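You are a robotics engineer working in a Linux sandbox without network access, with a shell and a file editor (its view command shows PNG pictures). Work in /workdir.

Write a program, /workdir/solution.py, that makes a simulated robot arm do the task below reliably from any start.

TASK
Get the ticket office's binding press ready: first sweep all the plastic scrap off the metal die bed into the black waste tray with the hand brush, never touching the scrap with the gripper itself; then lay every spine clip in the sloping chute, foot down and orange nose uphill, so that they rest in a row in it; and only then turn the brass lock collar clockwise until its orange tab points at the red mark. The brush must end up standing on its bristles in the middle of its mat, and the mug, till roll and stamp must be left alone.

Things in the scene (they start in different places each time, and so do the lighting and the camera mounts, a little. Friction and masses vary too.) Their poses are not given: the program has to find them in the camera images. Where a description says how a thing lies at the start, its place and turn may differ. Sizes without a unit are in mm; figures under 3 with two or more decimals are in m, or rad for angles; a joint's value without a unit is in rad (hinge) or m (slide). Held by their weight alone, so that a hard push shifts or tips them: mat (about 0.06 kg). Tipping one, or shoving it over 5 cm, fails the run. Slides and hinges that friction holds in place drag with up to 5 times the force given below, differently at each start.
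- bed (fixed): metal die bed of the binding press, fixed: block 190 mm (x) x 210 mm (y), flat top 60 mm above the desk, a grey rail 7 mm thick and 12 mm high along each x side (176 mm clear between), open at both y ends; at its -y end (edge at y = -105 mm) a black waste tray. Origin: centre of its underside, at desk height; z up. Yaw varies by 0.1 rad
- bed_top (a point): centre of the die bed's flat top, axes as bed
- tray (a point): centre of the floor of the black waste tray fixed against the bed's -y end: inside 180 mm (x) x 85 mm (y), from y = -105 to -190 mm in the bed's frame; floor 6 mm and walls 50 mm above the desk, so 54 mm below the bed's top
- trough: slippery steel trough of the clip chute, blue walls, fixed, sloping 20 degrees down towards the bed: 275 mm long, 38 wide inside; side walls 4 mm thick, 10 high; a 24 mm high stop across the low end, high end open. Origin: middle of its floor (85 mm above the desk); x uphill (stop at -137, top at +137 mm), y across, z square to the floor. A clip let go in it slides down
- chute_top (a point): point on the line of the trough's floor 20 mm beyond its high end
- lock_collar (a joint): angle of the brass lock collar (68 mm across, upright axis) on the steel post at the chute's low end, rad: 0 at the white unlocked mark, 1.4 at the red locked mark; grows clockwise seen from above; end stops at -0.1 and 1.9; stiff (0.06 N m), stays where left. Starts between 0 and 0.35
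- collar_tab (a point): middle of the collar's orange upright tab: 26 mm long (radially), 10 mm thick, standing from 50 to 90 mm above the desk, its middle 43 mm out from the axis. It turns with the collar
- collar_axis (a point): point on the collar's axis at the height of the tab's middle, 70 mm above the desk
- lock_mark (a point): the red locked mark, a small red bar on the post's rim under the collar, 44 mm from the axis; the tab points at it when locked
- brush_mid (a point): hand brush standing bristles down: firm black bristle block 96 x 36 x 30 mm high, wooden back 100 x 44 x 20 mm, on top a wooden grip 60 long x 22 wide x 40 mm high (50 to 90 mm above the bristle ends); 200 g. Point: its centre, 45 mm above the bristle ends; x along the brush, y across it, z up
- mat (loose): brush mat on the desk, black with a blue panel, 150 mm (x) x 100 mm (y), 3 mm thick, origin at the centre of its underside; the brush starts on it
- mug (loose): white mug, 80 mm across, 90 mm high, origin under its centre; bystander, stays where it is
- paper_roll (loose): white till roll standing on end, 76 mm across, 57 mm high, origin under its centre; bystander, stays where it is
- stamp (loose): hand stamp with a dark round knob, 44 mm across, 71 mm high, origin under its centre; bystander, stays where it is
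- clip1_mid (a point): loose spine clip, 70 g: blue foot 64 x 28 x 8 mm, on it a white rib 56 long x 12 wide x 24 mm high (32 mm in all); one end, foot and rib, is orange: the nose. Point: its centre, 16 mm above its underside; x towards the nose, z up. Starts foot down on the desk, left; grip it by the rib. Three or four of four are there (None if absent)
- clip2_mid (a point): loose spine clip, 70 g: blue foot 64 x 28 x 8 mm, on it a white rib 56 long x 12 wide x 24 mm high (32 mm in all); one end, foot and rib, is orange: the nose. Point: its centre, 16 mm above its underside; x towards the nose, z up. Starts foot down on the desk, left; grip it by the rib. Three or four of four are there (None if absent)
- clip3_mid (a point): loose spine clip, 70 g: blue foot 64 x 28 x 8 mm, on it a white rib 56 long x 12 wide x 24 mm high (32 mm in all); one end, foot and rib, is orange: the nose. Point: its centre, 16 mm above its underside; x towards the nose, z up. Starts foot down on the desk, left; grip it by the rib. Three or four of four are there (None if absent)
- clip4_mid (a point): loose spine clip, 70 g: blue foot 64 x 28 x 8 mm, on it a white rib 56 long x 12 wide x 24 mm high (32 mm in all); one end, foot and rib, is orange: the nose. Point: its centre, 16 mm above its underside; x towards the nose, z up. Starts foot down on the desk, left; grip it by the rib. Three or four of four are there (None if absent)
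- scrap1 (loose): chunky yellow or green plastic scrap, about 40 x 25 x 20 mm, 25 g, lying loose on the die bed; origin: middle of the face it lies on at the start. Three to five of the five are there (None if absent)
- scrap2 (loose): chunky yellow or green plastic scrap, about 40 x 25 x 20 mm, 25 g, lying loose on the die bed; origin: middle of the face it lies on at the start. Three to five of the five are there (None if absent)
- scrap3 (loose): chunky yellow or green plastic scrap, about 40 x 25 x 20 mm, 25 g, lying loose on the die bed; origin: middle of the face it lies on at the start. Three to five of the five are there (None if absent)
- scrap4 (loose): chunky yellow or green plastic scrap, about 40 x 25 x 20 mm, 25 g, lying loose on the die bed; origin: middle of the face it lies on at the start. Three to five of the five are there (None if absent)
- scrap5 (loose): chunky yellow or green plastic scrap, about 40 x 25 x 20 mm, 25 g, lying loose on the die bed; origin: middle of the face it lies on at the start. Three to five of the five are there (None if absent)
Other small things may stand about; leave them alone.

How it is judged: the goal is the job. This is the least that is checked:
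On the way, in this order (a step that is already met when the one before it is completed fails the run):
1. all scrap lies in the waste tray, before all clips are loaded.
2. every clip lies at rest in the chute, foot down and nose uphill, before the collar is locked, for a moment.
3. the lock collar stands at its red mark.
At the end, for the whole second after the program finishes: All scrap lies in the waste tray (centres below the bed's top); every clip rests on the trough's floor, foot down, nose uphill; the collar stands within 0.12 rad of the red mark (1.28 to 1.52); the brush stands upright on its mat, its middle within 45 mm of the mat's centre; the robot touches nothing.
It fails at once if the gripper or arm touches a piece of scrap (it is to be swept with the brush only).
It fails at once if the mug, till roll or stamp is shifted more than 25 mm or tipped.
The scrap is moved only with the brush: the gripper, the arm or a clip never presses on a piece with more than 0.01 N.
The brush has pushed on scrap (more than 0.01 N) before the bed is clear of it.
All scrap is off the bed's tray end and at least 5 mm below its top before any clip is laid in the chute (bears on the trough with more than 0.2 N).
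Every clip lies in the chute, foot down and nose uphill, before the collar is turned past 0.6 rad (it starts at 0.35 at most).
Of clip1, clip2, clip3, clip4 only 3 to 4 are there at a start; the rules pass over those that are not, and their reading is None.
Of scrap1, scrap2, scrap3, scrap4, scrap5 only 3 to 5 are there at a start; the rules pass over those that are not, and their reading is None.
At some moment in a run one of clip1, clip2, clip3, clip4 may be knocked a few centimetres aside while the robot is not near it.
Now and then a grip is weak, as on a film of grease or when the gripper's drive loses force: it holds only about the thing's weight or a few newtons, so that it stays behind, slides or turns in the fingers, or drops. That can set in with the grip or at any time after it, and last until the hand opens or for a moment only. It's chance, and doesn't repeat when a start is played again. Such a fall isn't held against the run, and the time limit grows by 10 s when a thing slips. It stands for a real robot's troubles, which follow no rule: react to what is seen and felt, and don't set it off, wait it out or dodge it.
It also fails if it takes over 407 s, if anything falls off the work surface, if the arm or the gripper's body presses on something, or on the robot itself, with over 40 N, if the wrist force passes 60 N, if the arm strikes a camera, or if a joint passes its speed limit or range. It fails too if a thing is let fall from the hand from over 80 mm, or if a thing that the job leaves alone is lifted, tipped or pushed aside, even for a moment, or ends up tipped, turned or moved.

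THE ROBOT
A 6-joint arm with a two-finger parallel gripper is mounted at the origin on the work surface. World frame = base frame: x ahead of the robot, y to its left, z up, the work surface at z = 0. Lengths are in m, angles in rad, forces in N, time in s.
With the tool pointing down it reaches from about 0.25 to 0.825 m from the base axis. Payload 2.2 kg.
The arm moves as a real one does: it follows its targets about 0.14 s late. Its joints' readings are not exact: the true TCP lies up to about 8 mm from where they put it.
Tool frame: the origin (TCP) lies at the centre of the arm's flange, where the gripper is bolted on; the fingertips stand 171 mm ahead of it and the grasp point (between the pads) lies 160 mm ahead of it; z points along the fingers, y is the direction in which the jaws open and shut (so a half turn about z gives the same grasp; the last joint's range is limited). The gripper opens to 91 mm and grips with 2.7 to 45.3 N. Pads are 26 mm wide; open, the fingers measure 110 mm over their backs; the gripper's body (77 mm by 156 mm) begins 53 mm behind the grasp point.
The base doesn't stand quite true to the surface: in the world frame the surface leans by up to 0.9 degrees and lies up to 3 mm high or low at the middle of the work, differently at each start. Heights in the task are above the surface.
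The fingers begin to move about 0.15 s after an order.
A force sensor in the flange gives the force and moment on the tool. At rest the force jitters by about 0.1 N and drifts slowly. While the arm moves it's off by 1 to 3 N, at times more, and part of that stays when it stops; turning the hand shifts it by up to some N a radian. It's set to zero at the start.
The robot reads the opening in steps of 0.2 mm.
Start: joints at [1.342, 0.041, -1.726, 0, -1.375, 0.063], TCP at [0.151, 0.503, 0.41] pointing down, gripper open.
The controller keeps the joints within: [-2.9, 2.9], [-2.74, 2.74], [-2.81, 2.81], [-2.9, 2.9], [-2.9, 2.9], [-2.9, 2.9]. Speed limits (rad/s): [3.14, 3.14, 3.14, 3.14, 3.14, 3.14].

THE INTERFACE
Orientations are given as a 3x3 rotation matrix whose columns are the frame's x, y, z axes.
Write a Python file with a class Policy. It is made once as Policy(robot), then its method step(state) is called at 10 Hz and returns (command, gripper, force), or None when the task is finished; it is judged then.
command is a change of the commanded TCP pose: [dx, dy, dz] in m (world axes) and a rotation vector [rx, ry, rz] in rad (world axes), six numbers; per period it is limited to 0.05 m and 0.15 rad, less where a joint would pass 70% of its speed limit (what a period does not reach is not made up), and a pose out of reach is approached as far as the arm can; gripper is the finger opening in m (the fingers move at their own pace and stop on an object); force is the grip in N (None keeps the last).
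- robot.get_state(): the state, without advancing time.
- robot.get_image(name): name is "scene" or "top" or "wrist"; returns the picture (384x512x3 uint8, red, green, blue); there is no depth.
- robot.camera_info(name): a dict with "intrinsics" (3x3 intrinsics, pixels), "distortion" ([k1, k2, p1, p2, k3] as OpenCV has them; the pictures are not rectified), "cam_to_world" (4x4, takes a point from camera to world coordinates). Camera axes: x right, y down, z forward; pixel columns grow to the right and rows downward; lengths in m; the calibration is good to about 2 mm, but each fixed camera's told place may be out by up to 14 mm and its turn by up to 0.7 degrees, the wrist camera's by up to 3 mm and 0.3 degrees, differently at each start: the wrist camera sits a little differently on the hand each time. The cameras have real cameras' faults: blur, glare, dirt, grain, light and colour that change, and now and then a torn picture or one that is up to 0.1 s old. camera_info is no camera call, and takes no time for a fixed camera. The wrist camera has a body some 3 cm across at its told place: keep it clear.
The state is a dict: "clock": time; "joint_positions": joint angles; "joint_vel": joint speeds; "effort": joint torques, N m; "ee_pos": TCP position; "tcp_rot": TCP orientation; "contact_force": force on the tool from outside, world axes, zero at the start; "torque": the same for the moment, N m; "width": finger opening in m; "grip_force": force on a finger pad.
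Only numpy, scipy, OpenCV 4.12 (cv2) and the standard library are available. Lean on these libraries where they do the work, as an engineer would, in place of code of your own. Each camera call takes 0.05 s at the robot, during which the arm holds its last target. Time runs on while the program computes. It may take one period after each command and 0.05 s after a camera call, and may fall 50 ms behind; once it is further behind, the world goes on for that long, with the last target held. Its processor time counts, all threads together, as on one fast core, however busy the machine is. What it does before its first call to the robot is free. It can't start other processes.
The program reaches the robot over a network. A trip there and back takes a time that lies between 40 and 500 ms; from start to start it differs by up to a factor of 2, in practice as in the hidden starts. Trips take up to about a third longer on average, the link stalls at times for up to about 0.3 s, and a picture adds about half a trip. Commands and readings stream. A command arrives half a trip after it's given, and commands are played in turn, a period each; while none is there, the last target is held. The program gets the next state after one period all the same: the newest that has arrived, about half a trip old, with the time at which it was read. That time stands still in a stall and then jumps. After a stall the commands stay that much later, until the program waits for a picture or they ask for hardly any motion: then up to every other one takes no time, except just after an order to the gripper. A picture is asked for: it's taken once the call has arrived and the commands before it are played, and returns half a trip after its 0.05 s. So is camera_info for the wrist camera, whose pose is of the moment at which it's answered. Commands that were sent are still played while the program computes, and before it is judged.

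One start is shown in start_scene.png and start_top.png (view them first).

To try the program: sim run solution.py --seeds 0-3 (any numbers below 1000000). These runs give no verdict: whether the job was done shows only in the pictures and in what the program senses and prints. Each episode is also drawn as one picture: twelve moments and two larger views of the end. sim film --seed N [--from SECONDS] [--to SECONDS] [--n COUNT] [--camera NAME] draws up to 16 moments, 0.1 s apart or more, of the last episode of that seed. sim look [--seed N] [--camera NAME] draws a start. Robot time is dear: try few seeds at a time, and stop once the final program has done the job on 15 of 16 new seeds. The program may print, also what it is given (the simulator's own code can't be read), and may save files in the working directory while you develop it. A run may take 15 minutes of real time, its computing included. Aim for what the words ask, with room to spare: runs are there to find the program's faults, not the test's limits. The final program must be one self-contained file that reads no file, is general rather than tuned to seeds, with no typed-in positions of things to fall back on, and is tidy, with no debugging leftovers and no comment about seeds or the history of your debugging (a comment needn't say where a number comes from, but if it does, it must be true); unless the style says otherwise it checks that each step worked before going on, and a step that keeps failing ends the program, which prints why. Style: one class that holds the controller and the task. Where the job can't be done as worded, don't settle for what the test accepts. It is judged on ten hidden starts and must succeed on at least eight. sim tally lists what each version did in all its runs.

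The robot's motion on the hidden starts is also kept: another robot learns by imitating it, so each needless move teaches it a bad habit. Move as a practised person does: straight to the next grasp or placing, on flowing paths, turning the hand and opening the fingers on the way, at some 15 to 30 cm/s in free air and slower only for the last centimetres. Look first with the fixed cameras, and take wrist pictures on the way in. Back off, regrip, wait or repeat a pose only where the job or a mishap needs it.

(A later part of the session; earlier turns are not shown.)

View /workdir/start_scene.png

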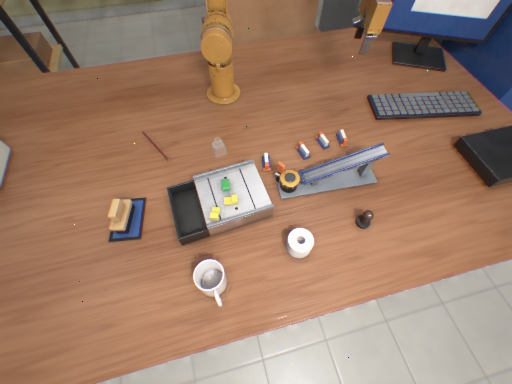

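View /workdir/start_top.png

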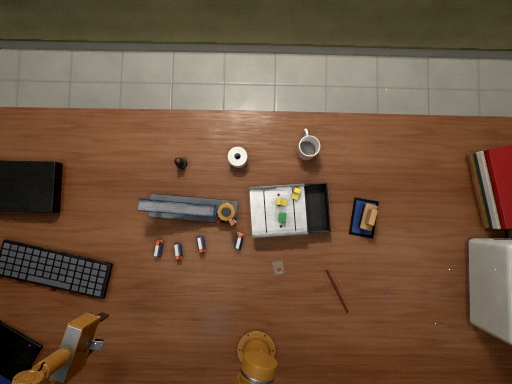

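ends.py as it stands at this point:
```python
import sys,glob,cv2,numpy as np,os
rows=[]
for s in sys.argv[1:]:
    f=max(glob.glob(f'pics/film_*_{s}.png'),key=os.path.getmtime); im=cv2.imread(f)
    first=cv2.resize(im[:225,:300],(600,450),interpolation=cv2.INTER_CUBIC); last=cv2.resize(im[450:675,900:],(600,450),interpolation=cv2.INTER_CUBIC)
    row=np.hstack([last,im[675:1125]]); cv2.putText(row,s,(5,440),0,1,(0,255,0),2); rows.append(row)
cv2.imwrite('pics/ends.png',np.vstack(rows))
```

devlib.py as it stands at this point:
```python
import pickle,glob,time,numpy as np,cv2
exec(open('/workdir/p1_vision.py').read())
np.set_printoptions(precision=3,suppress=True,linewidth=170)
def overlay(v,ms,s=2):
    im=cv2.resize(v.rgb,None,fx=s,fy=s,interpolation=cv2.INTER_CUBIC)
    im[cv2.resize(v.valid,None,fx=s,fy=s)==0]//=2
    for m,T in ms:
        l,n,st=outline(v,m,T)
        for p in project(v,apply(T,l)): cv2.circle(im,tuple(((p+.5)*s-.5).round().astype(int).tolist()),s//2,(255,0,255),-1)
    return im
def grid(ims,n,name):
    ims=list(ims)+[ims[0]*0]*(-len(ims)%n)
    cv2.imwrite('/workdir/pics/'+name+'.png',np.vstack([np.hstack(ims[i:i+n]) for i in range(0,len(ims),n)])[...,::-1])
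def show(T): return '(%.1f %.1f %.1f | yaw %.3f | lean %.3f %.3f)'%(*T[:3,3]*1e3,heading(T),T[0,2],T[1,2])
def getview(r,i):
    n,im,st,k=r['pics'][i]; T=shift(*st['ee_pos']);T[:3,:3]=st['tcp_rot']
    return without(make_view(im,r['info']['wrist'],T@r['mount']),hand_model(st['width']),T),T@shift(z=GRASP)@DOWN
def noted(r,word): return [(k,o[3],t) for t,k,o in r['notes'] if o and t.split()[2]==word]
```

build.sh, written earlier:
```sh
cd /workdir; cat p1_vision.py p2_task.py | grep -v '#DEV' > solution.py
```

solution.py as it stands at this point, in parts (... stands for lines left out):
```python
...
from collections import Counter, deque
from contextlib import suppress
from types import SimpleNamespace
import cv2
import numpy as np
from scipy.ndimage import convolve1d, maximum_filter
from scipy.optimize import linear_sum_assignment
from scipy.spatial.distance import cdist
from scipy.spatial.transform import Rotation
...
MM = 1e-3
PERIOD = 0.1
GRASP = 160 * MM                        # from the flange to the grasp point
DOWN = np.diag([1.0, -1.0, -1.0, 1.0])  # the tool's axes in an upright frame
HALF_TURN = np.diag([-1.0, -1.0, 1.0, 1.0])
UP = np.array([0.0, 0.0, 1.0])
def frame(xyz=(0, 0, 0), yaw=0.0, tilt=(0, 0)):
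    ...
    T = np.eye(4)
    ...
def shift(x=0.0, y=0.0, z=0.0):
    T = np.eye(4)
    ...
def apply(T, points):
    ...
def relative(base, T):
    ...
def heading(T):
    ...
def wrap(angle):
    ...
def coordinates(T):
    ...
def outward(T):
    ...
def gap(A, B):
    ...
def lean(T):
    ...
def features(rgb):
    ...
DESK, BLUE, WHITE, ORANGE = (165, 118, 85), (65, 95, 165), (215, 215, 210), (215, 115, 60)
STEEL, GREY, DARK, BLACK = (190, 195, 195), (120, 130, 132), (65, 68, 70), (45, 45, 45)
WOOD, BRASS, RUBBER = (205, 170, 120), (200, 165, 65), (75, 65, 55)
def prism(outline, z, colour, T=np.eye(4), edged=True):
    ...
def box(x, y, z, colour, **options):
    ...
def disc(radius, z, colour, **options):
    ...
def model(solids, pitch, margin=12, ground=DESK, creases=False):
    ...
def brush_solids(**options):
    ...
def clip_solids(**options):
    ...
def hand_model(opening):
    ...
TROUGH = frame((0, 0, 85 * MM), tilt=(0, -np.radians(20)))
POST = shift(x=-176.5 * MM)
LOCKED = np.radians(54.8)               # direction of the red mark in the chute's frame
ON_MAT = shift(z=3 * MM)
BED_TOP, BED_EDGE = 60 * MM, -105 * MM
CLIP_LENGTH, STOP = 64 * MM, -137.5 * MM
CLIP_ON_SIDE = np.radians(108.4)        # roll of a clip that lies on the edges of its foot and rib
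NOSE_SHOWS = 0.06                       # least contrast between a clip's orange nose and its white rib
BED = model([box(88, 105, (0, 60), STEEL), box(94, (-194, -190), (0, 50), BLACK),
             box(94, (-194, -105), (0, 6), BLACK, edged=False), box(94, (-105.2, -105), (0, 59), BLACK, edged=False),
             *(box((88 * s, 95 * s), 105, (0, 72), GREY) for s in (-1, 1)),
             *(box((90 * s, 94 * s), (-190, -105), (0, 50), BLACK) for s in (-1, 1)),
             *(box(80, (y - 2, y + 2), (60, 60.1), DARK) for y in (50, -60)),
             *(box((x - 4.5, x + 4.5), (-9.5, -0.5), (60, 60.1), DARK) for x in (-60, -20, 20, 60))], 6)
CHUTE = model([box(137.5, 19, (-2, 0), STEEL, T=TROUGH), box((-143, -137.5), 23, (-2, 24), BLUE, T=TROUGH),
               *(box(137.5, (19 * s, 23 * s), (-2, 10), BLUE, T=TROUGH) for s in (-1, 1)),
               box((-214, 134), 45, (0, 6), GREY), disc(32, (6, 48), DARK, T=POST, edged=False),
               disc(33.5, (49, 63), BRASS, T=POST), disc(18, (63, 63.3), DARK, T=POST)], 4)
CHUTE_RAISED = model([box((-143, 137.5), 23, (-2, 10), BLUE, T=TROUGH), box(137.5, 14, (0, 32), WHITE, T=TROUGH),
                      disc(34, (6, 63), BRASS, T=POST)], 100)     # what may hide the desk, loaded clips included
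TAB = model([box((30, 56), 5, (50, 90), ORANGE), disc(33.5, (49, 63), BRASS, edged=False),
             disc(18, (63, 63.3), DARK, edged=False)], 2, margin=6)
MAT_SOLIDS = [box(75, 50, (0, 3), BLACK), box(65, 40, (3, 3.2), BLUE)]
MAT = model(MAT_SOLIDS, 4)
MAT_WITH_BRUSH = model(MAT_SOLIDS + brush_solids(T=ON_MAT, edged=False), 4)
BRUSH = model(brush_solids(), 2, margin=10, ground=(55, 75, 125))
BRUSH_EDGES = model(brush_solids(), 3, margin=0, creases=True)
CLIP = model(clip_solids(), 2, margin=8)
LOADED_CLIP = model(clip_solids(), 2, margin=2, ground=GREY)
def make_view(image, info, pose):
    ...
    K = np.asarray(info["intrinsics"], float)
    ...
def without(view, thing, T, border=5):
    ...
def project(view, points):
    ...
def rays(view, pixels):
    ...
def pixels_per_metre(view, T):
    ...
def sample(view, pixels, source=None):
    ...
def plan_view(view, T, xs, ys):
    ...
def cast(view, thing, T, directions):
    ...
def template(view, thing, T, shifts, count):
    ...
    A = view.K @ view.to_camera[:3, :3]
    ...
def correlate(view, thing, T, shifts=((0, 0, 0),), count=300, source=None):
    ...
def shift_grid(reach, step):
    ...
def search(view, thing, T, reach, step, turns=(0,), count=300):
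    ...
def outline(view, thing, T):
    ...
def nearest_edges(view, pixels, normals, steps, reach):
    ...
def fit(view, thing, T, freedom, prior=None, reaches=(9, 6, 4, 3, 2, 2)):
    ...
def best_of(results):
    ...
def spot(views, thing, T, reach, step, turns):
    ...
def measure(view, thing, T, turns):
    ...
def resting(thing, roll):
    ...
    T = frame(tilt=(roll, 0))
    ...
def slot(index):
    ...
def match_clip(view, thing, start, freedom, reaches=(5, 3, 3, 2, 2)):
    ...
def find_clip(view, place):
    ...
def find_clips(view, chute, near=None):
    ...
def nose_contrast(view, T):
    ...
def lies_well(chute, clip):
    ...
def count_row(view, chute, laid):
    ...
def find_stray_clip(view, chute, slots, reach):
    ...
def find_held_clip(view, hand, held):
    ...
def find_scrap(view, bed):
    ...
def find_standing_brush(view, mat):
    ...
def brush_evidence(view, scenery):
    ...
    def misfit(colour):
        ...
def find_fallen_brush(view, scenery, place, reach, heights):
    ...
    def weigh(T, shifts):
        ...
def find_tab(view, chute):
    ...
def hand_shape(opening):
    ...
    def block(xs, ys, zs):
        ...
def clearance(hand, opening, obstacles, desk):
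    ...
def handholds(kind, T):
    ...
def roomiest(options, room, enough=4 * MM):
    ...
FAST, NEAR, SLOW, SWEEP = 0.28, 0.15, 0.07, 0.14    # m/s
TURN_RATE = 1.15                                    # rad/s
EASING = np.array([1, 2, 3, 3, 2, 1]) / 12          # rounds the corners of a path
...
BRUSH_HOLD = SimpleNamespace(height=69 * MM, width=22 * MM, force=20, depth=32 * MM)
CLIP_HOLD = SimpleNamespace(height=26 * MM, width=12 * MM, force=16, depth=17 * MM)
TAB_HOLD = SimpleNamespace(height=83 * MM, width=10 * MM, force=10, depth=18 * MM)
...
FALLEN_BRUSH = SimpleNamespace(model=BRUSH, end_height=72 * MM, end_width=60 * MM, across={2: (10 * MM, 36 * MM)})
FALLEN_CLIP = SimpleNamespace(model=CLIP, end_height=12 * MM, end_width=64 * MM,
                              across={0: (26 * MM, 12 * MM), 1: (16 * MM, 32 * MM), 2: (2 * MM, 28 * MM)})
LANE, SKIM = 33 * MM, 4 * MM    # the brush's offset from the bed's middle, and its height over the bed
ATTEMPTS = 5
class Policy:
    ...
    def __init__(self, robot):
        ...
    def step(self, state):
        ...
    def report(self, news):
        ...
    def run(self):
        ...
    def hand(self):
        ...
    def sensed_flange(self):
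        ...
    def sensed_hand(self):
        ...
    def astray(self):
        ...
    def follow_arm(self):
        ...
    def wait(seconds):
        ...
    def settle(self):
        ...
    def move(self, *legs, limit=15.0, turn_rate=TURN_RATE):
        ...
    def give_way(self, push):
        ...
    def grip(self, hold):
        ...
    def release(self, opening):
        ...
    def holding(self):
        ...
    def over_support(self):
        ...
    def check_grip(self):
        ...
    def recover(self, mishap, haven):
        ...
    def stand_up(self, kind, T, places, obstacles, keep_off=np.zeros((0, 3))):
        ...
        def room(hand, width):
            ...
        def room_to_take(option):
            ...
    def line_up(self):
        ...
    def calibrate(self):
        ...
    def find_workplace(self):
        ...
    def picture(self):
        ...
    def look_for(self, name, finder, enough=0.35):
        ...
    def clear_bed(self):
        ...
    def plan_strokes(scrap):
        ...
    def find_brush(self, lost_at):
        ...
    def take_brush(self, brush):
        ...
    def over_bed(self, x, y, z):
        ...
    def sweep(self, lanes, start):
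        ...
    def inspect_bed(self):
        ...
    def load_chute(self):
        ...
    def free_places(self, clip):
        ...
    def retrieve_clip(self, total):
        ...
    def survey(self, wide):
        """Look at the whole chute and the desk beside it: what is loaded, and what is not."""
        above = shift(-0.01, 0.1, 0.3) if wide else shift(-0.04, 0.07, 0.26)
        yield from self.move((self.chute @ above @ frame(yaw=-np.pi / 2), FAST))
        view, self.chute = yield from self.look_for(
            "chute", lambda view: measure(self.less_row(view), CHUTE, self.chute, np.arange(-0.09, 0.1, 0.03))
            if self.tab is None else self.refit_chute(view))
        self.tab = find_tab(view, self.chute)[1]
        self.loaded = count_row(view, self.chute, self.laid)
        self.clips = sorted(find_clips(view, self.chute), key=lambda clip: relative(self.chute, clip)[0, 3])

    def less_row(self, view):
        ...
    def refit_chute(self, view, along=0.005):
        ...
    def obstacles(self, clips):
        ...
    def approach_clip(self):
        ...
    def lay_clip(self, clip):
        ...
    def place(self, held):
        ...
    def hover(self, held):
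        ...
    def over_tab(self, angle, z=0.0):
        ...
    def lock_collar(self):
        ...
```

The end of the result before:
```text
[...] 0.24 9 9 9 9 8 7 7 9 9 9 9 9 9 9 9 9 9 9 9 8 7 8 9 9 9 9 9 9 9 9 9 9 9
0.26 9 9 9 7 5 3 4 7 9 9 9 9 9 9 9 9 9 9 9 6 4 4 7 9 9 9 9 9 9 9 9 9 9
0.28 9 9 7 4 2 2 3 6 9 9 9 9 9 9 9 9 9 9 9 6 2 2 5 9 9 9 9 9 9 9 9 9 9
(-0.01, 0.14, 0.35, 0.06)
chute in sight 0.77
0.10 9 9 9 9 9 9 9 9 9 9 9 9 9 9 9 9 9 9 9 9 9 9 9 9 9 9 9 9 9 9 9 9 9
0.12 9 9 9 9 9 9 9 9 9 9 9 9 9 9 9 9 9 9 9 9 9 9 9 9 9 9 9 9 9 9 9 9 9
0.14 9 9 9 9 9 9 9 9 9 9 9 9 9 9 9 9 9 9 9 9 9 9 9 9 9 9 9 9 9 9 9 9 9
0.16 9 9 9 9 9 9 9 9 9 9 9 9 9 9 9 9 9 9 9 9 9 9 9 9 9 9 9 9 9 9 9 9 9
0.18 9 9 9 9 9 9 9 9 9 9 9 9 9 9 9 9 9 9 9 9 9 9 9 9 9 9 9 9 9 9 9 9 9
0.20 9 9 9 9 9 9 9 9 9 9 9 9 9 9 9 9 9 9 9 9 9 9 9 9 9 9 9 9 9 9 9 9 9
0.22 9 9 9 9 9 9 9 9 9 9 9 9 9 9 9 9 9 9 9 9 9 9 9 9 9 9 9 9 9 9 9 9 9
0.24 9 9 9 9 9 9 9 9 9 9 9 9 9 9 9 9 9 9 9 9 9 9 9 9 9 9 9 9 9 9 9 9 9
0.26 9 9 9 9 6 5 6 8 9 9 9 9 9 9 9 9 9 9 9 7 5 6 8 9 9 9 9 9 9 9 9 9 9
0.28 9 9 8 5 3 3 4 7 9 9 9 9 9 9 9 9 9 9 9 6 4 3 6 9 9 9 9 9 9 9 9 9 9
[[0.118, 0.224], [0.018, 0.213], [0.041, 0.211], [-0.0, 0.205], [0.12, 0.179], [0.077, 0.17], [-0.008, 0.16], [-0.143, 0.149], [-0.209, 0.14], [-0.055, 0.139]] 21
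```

```bash
cd /workdir; sed -i 's/above = shift(-0.01, 0.1, 0.3) if wide/above = shift(-0.01, 0.125, 0.35) if wide/' p2_task.py; sh build.sh; grep -n '#' solution.py | cut -c1-170; sim run solution.py --seeds 300-303 | grep -v drawn; python3 ends.py 300 301 302 303
```

View /workdir/pics/ends.png

```text
22:GRASP = 160 * MM                        # from the flange to the grasp point
23:DOWN = np.diag([1.0, -1.0, -1.0, 1.0])  # the tool's axes in an upright frame
28:# ------------------------------------------------------------------ poses
82:# ------------------------------------------------------------------ models (sizes in mm)
159:# The chute's frame lies on the desk under the trough's middle, x towards its high end.
162:LOCKED = np.radians(54.8)               # direction of the red mark in the chute's frame
166:CLIP_ON_SIDE = np.radians(108.4)        # roll of a clip that lies on the edges of its foot and rib
167:NOSE_SHOWS = 0.06                       # least contrast between a clip's orange nose and its white rib
180:                      disc(34, (6, 63), BRASS, T=POST)], 100)     # what may hide the desk, loaded clips included
192:# ------------------------------------------------------------------ vision
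417:        # The nose is much the colour of the desk, so either end may be it.
470:            # Either the clip has fallen over, or glare has washed out all but its nose.
538:        light = np.where(colour[..., 1:2] < -0.2, tint, tint * (1, 0.4, 0.4))   # greys show less of a colour cast
574:# ------------------------------------------------------------------ room for the hand
625:# ------------------------------------------------------------------ controller and task
627:FAST, NEAR, SLOW, SWEEP = 0.28, 0.15, 0.07, 0.14    # m/s
628:TURN_RATE = 1.15                                    # rad/s
629:EASING = np.array([1, 2, 3, 3, 2, 1]) / 12          # rounds the corners of a path
630:# Where a thing is gripped: the grasp point's height in it, its width there, the force, and how far
631:# the fingertips reach below its top.
635:# How a fallen thing can be taken: by its ends, or across it, by the quarter turns it has rolled (height, width).
639:LANE, SKIM = 33 * MM, 4 * MM    # the brush's offset from the bed's middle, and its height over the bed
653:        self.state = self.target = self.sent = None     # last reading; hand coordinates; last flange pose sent
654:        self.lens = self.mount = None                   # the wrist camera, and its pose on the flange
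656:        self.hold = self.picked = None                  # how the thing in the hand is held, and where it was taken
658:        self.way_out = []                               # legs with which the next move has to begin
659:        self.legs_left = 0                              # of the move under way
661:        self.clips = []                                 # on the desk
662:        self.laid = self.loaded = 0                     # slots of the chute that were filled; that are rightly filled
666:        if self.letting_go:     # the load that goes off the wrist as the fingers open is no contact
695:    # ---------------------------------------------------------------- motion
744:            # The sensor's zero shifts as the hand turns, so only a quick change is a contact.
761:    # ---------------------------------------------------------------- gripping
807:            # The thing may slide out on the way down, so the fingertips stay above its top.
810:                with suppress(InterruptedError):    # then it has touched down early
865:    # ---------------------------------------------------------------- pictures
916:    # ---------------------------------------------------------------- sweeping
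942:                if sweeping and self.legs_left <= 3:    # the strokes were done: it was on its way to the mat
944:                elif sweeping and not self.over_support():      # a falling brush may scatter the scrap
1034:    # ---------------------------------------------------------------- loading the clips
1037:        total, rounds = 3, Counter()        # rounds are counted for each number of loaded clips
1081:            # Whatever lies in the trough has slid down, so the slots below it are taken to be full.
1172:        # Along the trough a few millimetres do not matter: they are used to spare the base joint a turn.
1194:    # ---------------------------------------------------------------- locking the collar
1213:                self.hold, goal = None, LOCKED + 0.03 * np.sign(LOCKED - tab)    # the arm stops a little short
seed 300: ran (103.78 s, 4.47 s of it while the program computed)
  peaks (forces smoothed over 0.04 s; joint_speed as a share of its limit): {'wrist_N': 20.62, 'joint_speed': 0.5}
  printed:
    12.6 s: it slipped from the fingers; trying again
    21.1 s: it slipped from the fingers; trying again
    40.2 s: the bed is clear and the brush is back on its mat
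    88.0 s: 4 clips lie in the chute
    102.2 s: the collar's tab is 0.03 rad from the red mark
seed 301: ran (82.16 s, 1.68 s of it while the program computed)
  peaks (forces smoothed over 0.04 s; joint_speed as a share of its limit): {'wrist_N': 19.46, 'joint_speed': 0.49}
  printed:
    22.0 s: the bed is clear and the brush is back on its mat
    71.4 s: 4 clips lie in the chute
    80.6 s: the collar's tab is 0.01 rad from the red mark
seed 302: ran (79.48 s, 1.82 s of it while the program computed)
  peaks (forces smoothed over 0.04 s; joint_speed as a share of its limit): {'wrist_N': 19.39, 'joint_speed': 0.46}
  printed:
    21.5 s: the bed is clear and the brush is back on its mat
    69.1 s: 4 clips lie in the chute
    78.0 s: the collar's tab is 0.02 rad from the red mark
seed 303: ran (80.52 s, 2.01 s of it while the program computed)
  peaks (forces smoothed over 0.04 s; joint_speed as a share of its limit): {'wrist_N': 18.21, 'joint_speed': 0.47}
  printed:
    21.7 s: the bed is clear and the brush is back on its mat
    69.5 s: 4 clips lie in the chute
    78.9 s: the collar's tab is 0.04 rad from the red mark
4 run
```

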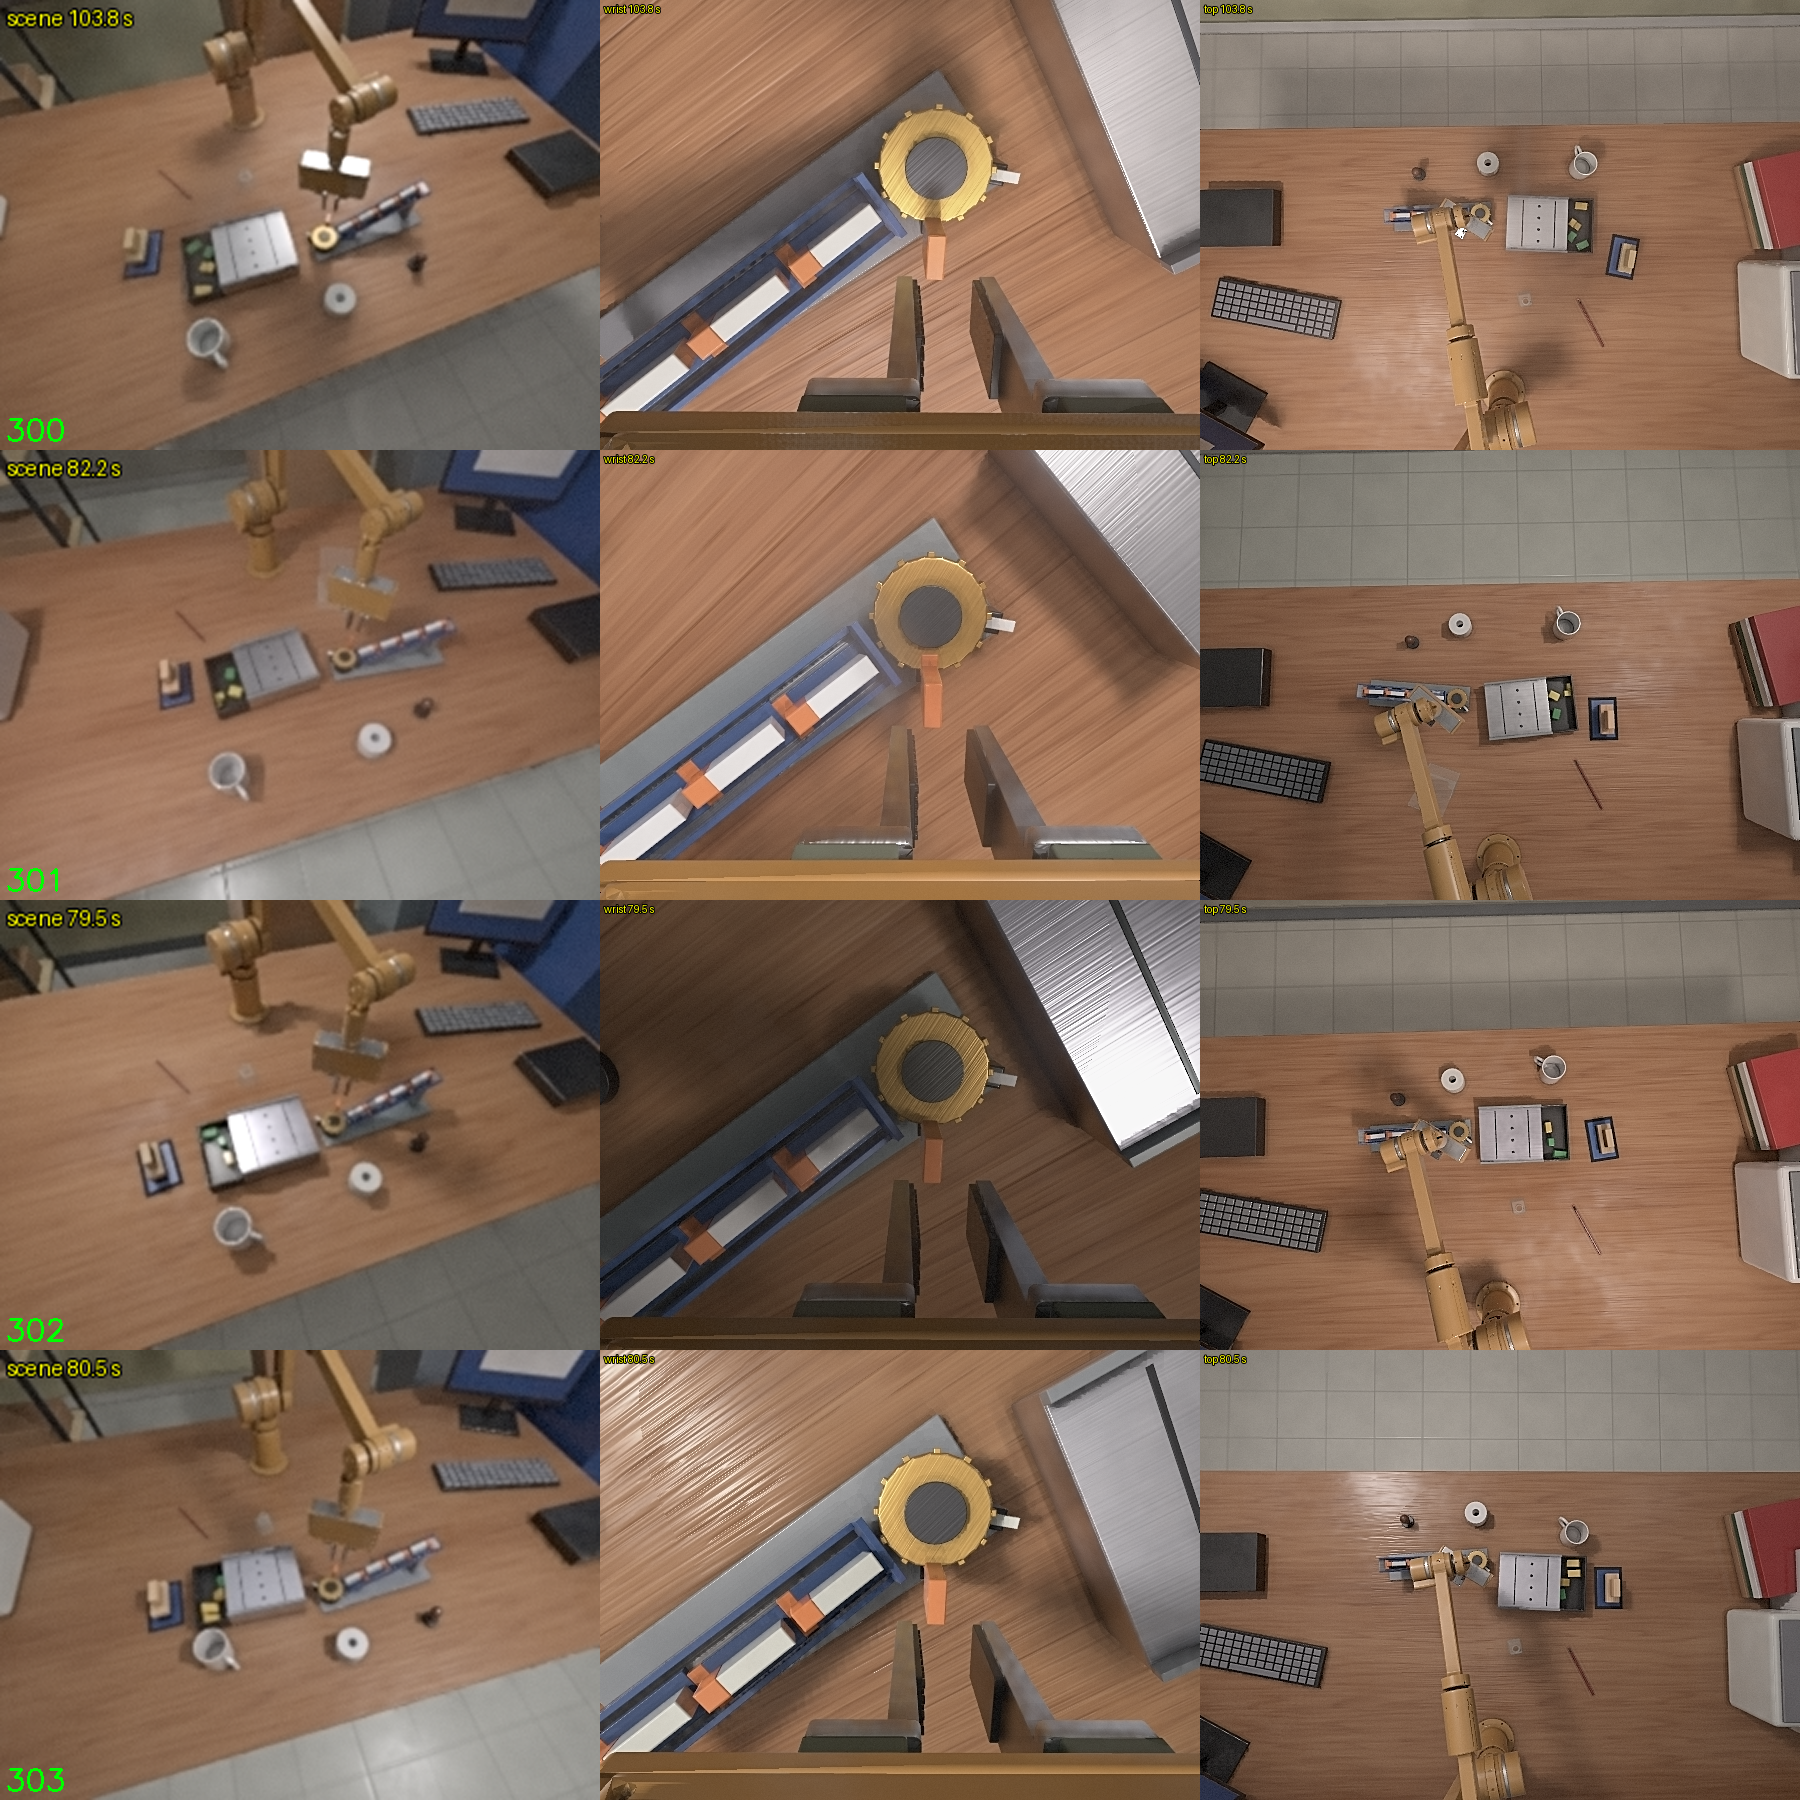

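```bash
cd /workdir; sim film --seed 300 --from 10.5 --to 31 --n 16 --camera wrist; sim film --seed 300 --from 89 --to 103 --n 16 --camera wrist; python3 - <<'E'
import glob,os,cv2,numpy as np
f=sorted(glob.glob('pics/part_*_300.png'),key=os.path.getmtime); cv2.imwrite('pics/t.png',np.vstack([cv2.imread(x) for x in f[-2:]]))
E
```

View /workdir/pics/t.png

```text
picture: /workdir/pics/part_5_300.png
picture: /workdir/pics/part_6_300.png
```

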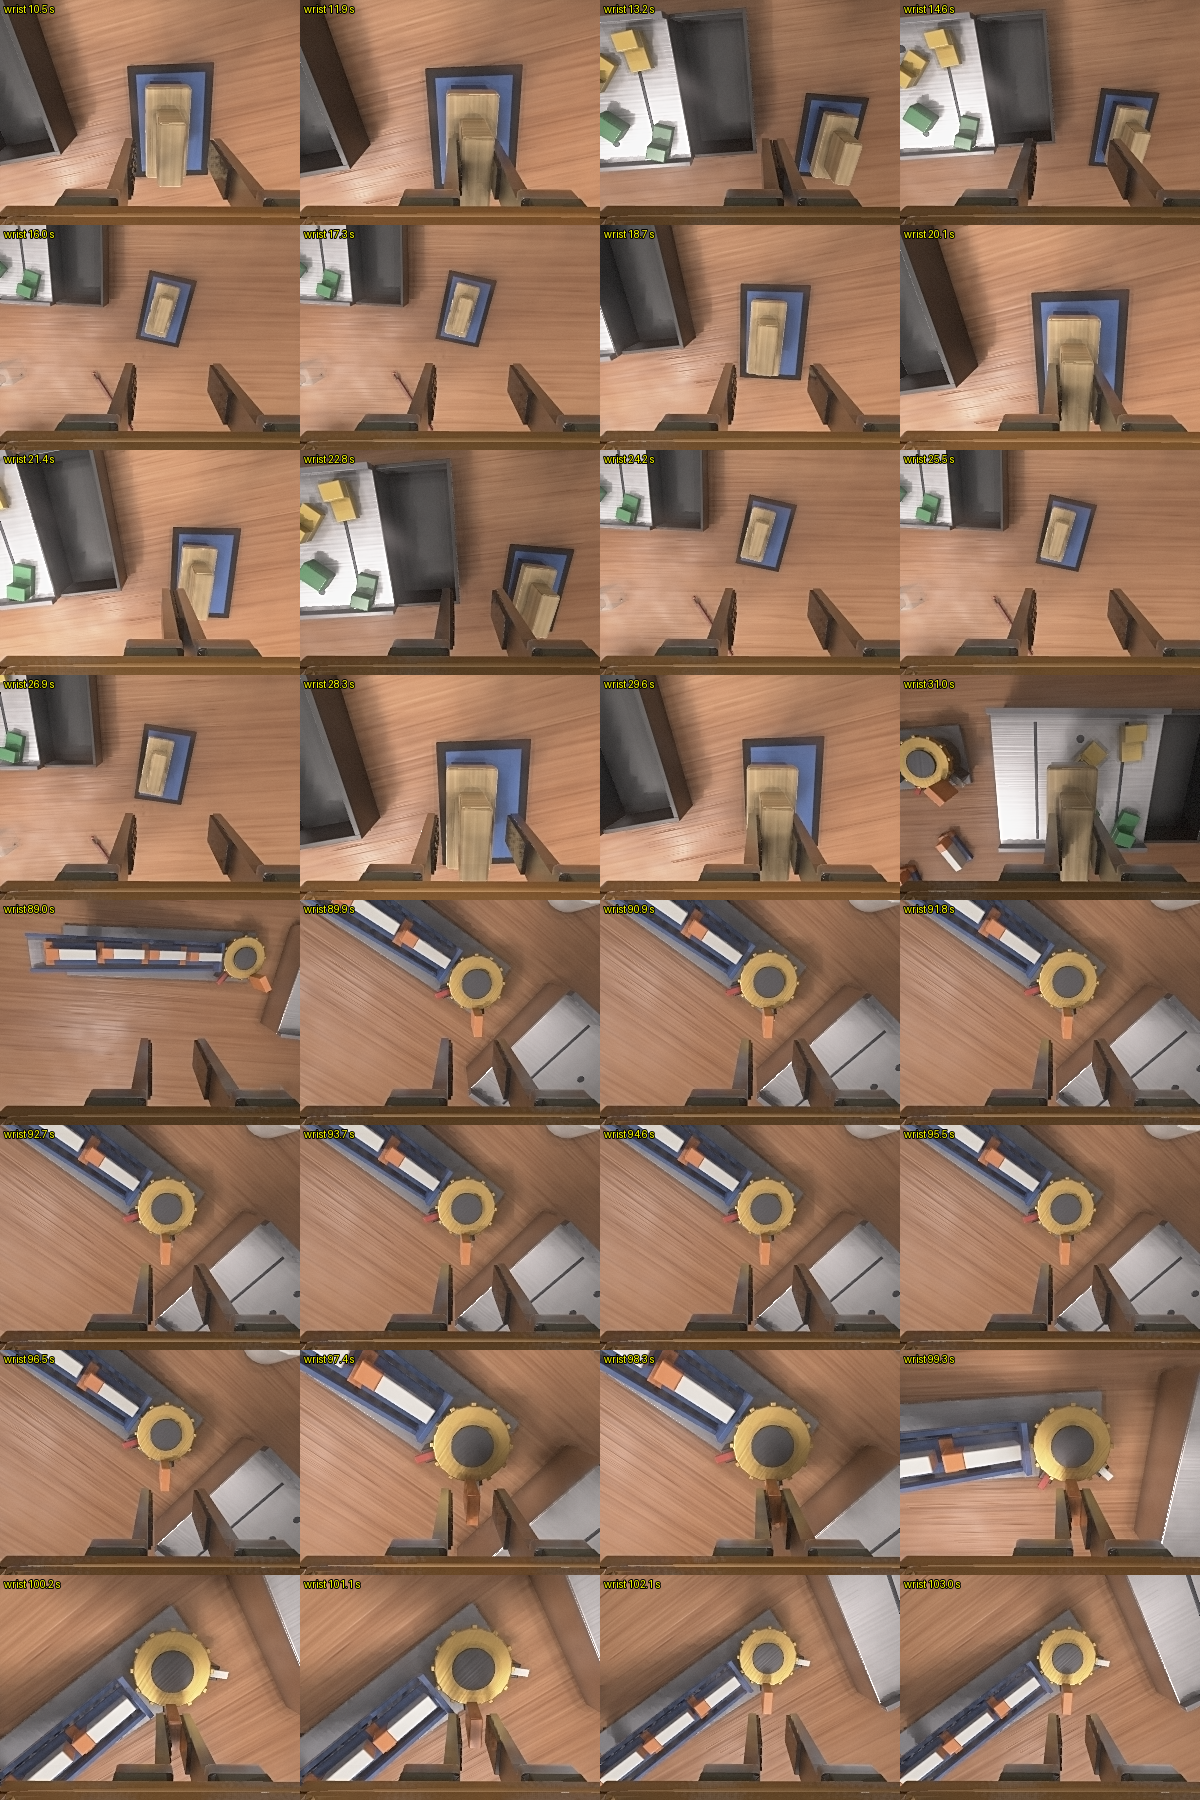

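```bash
cd /workdir; cat > t29.py <<'E'
from devlib import *
hid=[disc(33.5, (49, 63), BRASS, edged=False), disc(18, (63, 63.3), DARK, edged=False)]
M={'old':TAB,
 'crease':model([box((30, 56), 5, (50, 90), ORANGE)]+hid,2,margin=6,creases=True),
 'cap':model([box((30, 56), 5, (50, 89.8), (190,100,55),edged=False),box((30,56),5,(89.8,90),(245,145,85))]+hid,1.5,margin=6),
 'capc':model([box((30, 56), 5, (50, 89.8), ORANGE,edged=False),box((30,56),5,(89.8,90),ORANGE)]+hid,1.5,margin=6,creases=True)}
ims=[]
for f in sorted(glob.glob('data/all_*.pkl')):
    try: r=pickle.load(open(f,'rb')); r['mount']
    except Exception: continue
    ks={k for k,T,t in noted(r,'tab')}; ch=noted(r,'chute')
    if not ks and '214' not in f: continue
    if not noted(r,'bed'): continue
    for k,chute,t in ch:
        v,_=getview(r,k); post=chute@POST; out=[]
        for n,m in M.items():
            res=[]
            for a in LOCKED+np.arange(-.5,1.55,.06):
                s,T=fit(v,m,post@frame(yaw=a),(3e-4,3e-4,3e-4,1e-3,1e-3,.2),reaches=(5,3,2)); res.append((s,LOCKED+1.4-heading(relative(post,T)),correlate(v,TAB,T)[0]))
            b=max(res); o=max(x for x in res if abs(x[1]-b[1])>.1)
            out.append('%s %.2f/%.2f a%.2f'%(n,b[0],o[0],b[1]))
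        print(f[9:-15],k,'H' if k in ks else ' ',' | '.join(out))
        if k in ks:
            c=project(v,apply(post@frame(yaw=LOCKED+1.4-b[1]),[(.043,0,.08)]))[0]; ims.append(cv2.resize(cv2.getRectSubPix(v.rgb,(100,100),tuple(map(float,c))),(250,250)))
grid(ims,7,'t')
E
python3 t29.py
```

View /workdir/pics/t.png

```text
0 6   old 0.83/0.23 a0.27 | crease 0.83/0.43 a0.28 | cap 0.72/0.25 a0.28 | capc 0.81/0.74 a0.28
0 14 H old 0.00/0.00 a1.90 | crease 0.00/0.00 a1.90 | cap 0.00/0.00 a1.90 | capc 0.00/0.00 a1.90
0 15 H old 0.44/0.20 a0.32 | crease 0.66/0.39 a0.32 | cap 0.27/0.26 a0.34 | capc 0.64/0.36 a0.33
0 16 H old 0.46/0.20 a0.98 | crease 0.53/0.29 a0.99 | cap 0.30/0.19 a0.99 | capc 0.61/0.27 a0.99
100 6   old 0.77/0.28 a0.31 | crease 0.73/0.46 a0.31 | cap 0.57/0.23 a0.32 | capc 0.67/0.39 a0.32
100 13   old 0.71/0.27 a0.30 | crease 0.78/0.39 a0.31 | cap 0.60/0.22 a0.31 | capc 0.70/0.35 a0.31
100 14 H old 0.48/0.28 a0.32 | crease 0.90/0.44 a0.34 | cap 0.39/0.21 a0.34 | capc 0.89/0.44 a0.35
100 15 H old 0.51/0.15 a1.38 | crease 0.69/0.38 a1.38 | cap 0.65/0.12 a1.38 | capc 0.88/0.28 a1.38
1 6   old 0.66/0.35 a0.02 | crease 0.59/0.39 a0.04 | cap 0.60/0.29 a0.04 | capc 0.62/0.43 a0.04
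1 14 H old 0.00/0.00 a1.90 | crease 0.00/0.00 a1.90 | cap 0.00/0.00 a1.90 | capc 0.00/0.00 a1.90
1 15 H old 0.71/0.31 a0.08 | crease 0.78/0.39 a0.08 | cap 0.81/0.21 a0.09 | capc 0.86/0.35 a0.08
1 16 H old 0.69/0.20 a1.34 | crease 0.61/0.47 a1.34 | cap 0.67/0.18 a1.34 | capc 0.69/0.47 a1.35
214 6   old 0.53/0.25 a0.00 | crease 0.88/0.48 a0.01 | cap 0.55/0.24 a-0.01 | capc 1.00/0.50 a0.02
214 15   old 0.46/0.25 a0.01 | crease 0.80/0.36 a0.01 | cap 0.50/0.24 a-0.00 | capc 0.99/0.41 a0.01
214 16   old 0.29/0.28 a1.95 | crease 0.42/0.40 a1.94 | cap 0.17/0.14 a1.77 | capc 0.41/0.31 a1.83
2 6   old 0.92/0.29 a0.28 | crease 0.88/0.41 a0.30 | cap 0.80/0.19 a0.31 | capc 0.84/0.67 a0.31
2 14 H old 0.80/0.23 a0.28 | crease 0.85/0.36 a0.30 | cap 0.68/0.17 a0.29 | capc 0.79/0.31 a0.29
2 15 H old 0.52/0.21 a0.31 | crease 0.80/0.31 a0.33 | cap 0.62/0.18 a0.31 | capc 0.75/0.34 a0.34
2 16 H old 0.46/0.09 a1.36 | crease 0.72/0.37 a1.39 | cap 0.57/0.20 a1.38 | capc 0.78/0.26 a1.40
3 6   old 0.92/0.20 a0.05 | crease 0.98/0.47 a0.06 | cap 0.79/0.27 a0.06 | capc 0.89/0.45 a0.06
3 12 H old 0.89/0.21 a0.06 | crease 0.97/0.37 a0.06 | cap 0.84/0.19 a0.07 | capc 0.91/0.43 a0.07
3 13 H old 0.66/0.26 a0.05 | crease 0.85/0.48 a0.08 | cap 0.90/0.23 a0.07 | capc 1.00/0.49 a0.08
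3 14 H old 0.52/0.28 a1.32 | crease 0.81/0.52 a1.33 | cap 0.71/0.31 a1.34 | capc 0.92/0.46 a1.33
4 6   old 0.79/0.30 a0.30 | crease 0.74/0.50 a0.31 | cap 0.58/0.44 a0.32 | capc 0.79/0.62 a0.32
4 14 H old 0.62/0.29 a0.29 | crease 0.78/0.49 a0.30 | cap 0.50/0.17 a0.30 | capc 0.90/0.42 a0.31
4 15 H old 0.74/0.35 a0.33 | crease 0.85/0.47 a0.33 | cap 0.73/0.30 a0.33 | capc 0.72/0.53 a0.33
4 16 H old 0.50/0.23 a1.38 | crease 0.64/0.53 a1.35 | cap 0.55/0.23 a1.34 | capc 0.65/0.64 a1.34
5 7   old 0.84/0.25 a0.10 | crease 0.89/0.33 a0.11 | cap 0.74/0.26 a0.10 | capc 0.72/0.44 a0.10
5 15   old 0.82/0.31 a0.10 | crease 0.87/0.41 a0.11 | cap 0.69/0.25 a0.10 | capc 0.77/0.40 a0.10
5 16 H old 0.68/0.22 a0.11 | crease 0.94/0.40 a0.12 | cap 0.41/0.22 a0.12 | capc 0.83/0.44 a0.12
5 17 H old 0.41/0.12 a1.37 | crease 0.65/0.39 a1.37 | cap 0.51/0.14 a1.37 | capc 0.76/0.34 a1.37
6 6   old 0.73/0.35 a-0.01 | crease 0.75/0.50 a-0.00 | cap 0.64/0.25 a-0.00 | capc 0.62/0.48 a-0.00
6 16   old 0.59/0.29 a-0.01 | crease 0.71/0.44 a-0.00 | cap 0.51/0.31 a-0.01 | capc 0.64/0.42 a-0.00
6 17 H old 0.69/0.14 a0.02 | crease 0.72/0.39 a0.01 | cap 0.54/0.20 a0.02 | capc 0.75/0.49 a0.03
6 18 H old 0.50/0.14 a1.36 | crease 0.65/0.50 a1.37 | cap 0.54/0.16 a1.36 | capc 0.88/0.47 a1.37
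```

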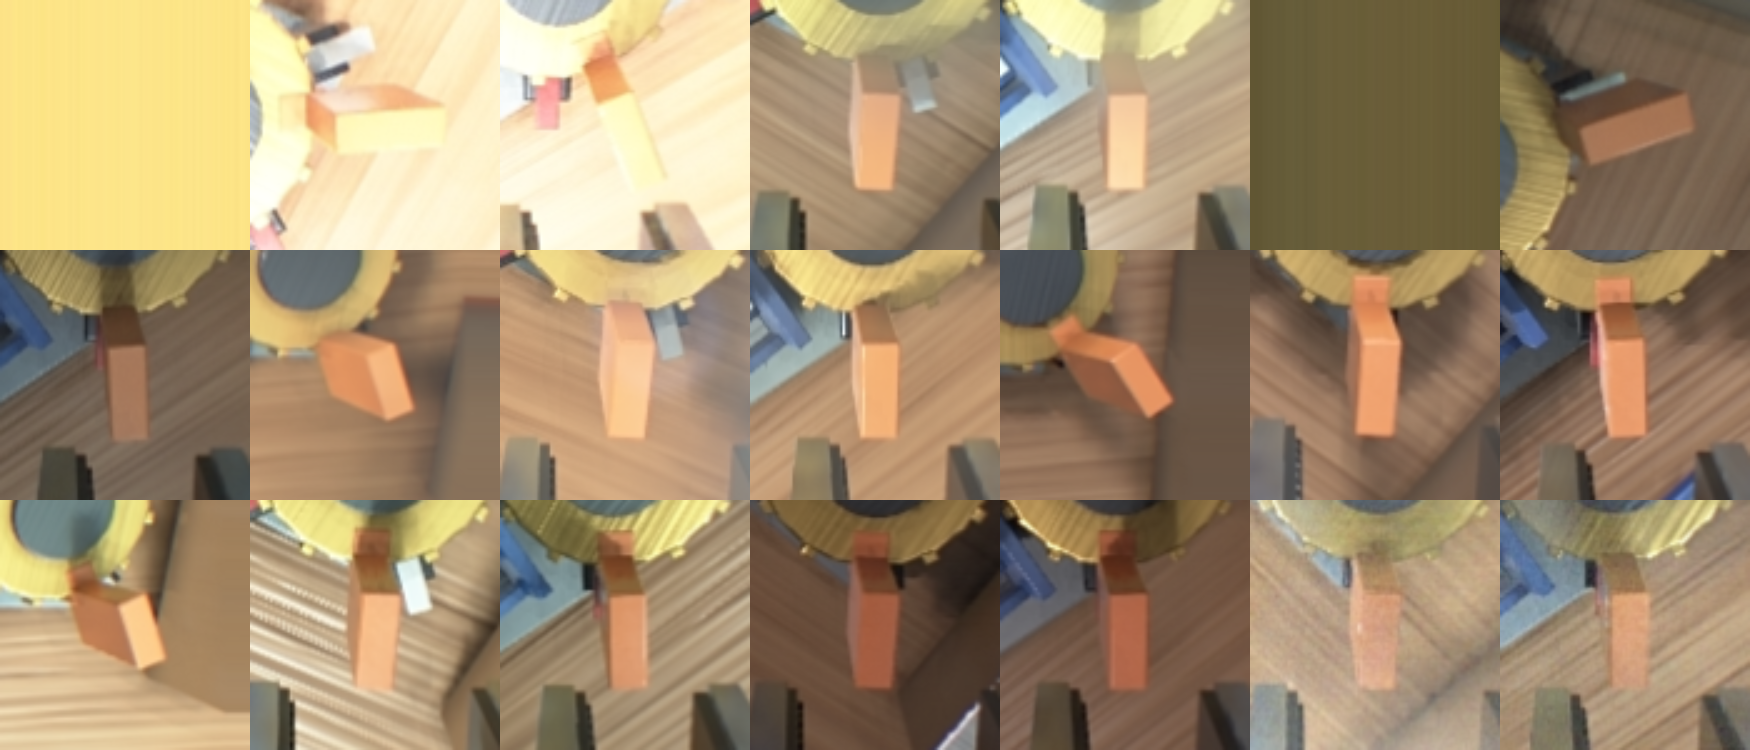

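```bash
cd /workdir; cat > t30.py <<'E'
from devlib import *
hid=[disc(33.5, (49, 63), BRASS, edged=False), disc(18, (63, 63.3), DARK, edged=False)]
CR=model([box((30, 56), 5, (50, 90), ORANGE)]+hid,2,margin=6,creases=True)
def scan(v,post,fr,both):
    res=[]
    for a in LOCKED+np.arange(-.5,1.55,.06):
        s,T=fit(v,TAB,post@frame(yaw=a),(fr,fr,fr,1e-3,1e-3,.2),reaches=(5,3,2))
        if both:
            s2,T=fit(v,CR,T,(fr,fr,fr,1e-3,1e-3,.05),reaches=(3,2)); s=(s+s2)/2
        p=apply(relative(post,T),[.043,0,.08]); res.append((s,LOCKED+1.4-np.arctan2(p[1],p[0])))
    b=max(res); return b[0],max(x for x in res if abs(x[1]-b[1])>.12)[0],b[1]
rng=np.random.default_rng(0); R={}
for f in sorted(glob.glob('data/all_*.pkl')):
    try: r=pickle.load(open(f,'rb')); r['mount']
    except Exception: continue
    if not noted(r,'bed') or not noted(r,'tab'): continue
    for k,chute,t in noted(r,'chute')[-2:]:
        v,_=getview(r,k); a0=scan(v,chute@POST,3e-4,0)[2]
        for e in (0,.0015,.0015,.003):
            d=rng.normal(size=3); post=shift(*(e*d/np.linalg.norm(d)))@chute@POST
            for n,a in {'old':(3e-4,0),'free':(.0015,0),'both':(3e-4,1),'both+free':(.0015,1)}.items():
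                t0=time.process_time(); s,o,ang=scan(v,post,*a); R.setdefault((n,e),[]).append((s,o,s-o,abs(ang-a0),time.process_time()-t0))
for k in sorted(R):
    x=np.array(R[k]); print(k,'best min %.2f med %.2f | other max %.2f | gap min %.2f | err max %.3f | t %.2f'%(x[:,0].min(),np.median(x[:,0]),x[:,1].max(),x[:,2].min(),x[:,3].max(),x[:,4].mean()))
E
python3 t30.py
```

```text
('both', 0) best min 0.50 med 0.65 | other max 0.37 | gap min 0.23 | err max 0.037 | t 0.16
('both', 0.0015) best min 0.45 med 0.68 | other max 0.41 | gap min 0.22 | err max 0.054 | t 0.15
('both', 0.003) best min 0.44 med 0.62 | other max 0.41 | gap min 0.14 | err max 0.076 | t 0.15
('both+free', 0) best min 0.55 med 0.71 | other max 0.45 | gap min 0.30 | err max 0.031 | t 0.15
('both+free', 0.0015) best min 0.52 med 0.71 | other max 0.44 | gap min 0.26 | err max 0.053 | t 0.15
('both+free', 0.003) best min 0.46 med 0.72 | other max 0.44 | gap min 0.24 | err max 0.077 | t 0.16
('free', 0) best min 0.44 med 0.62 | other max 0.48 | gap min 0.13 | err max 0.027 | t 0.09
('free', 0.0015) best min 0.42 med 0.60 | other max 0.44 | gap min 0.17 | err max 0.052 | t 0.09
('free', 0.003) best min 0.42 med 0.62 | other max 0.44 | gap min 0.20 | err max 0.076 | t 0.09
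('old', 0) best min 0.41 med 0.52 | other max 0.35 | gap min 0.21 | err max 0.000 | t 0.09
('old', 0.0015) best min 0.38 med 0.54 | other max 0.37 | gap min 0.22 | err max 0.055 | t 0.09
('old', 0.003) best min 0.38 med 0.56 | other max 0.32 | gap min 0.15 | err max 0.076 | t 0.09
```

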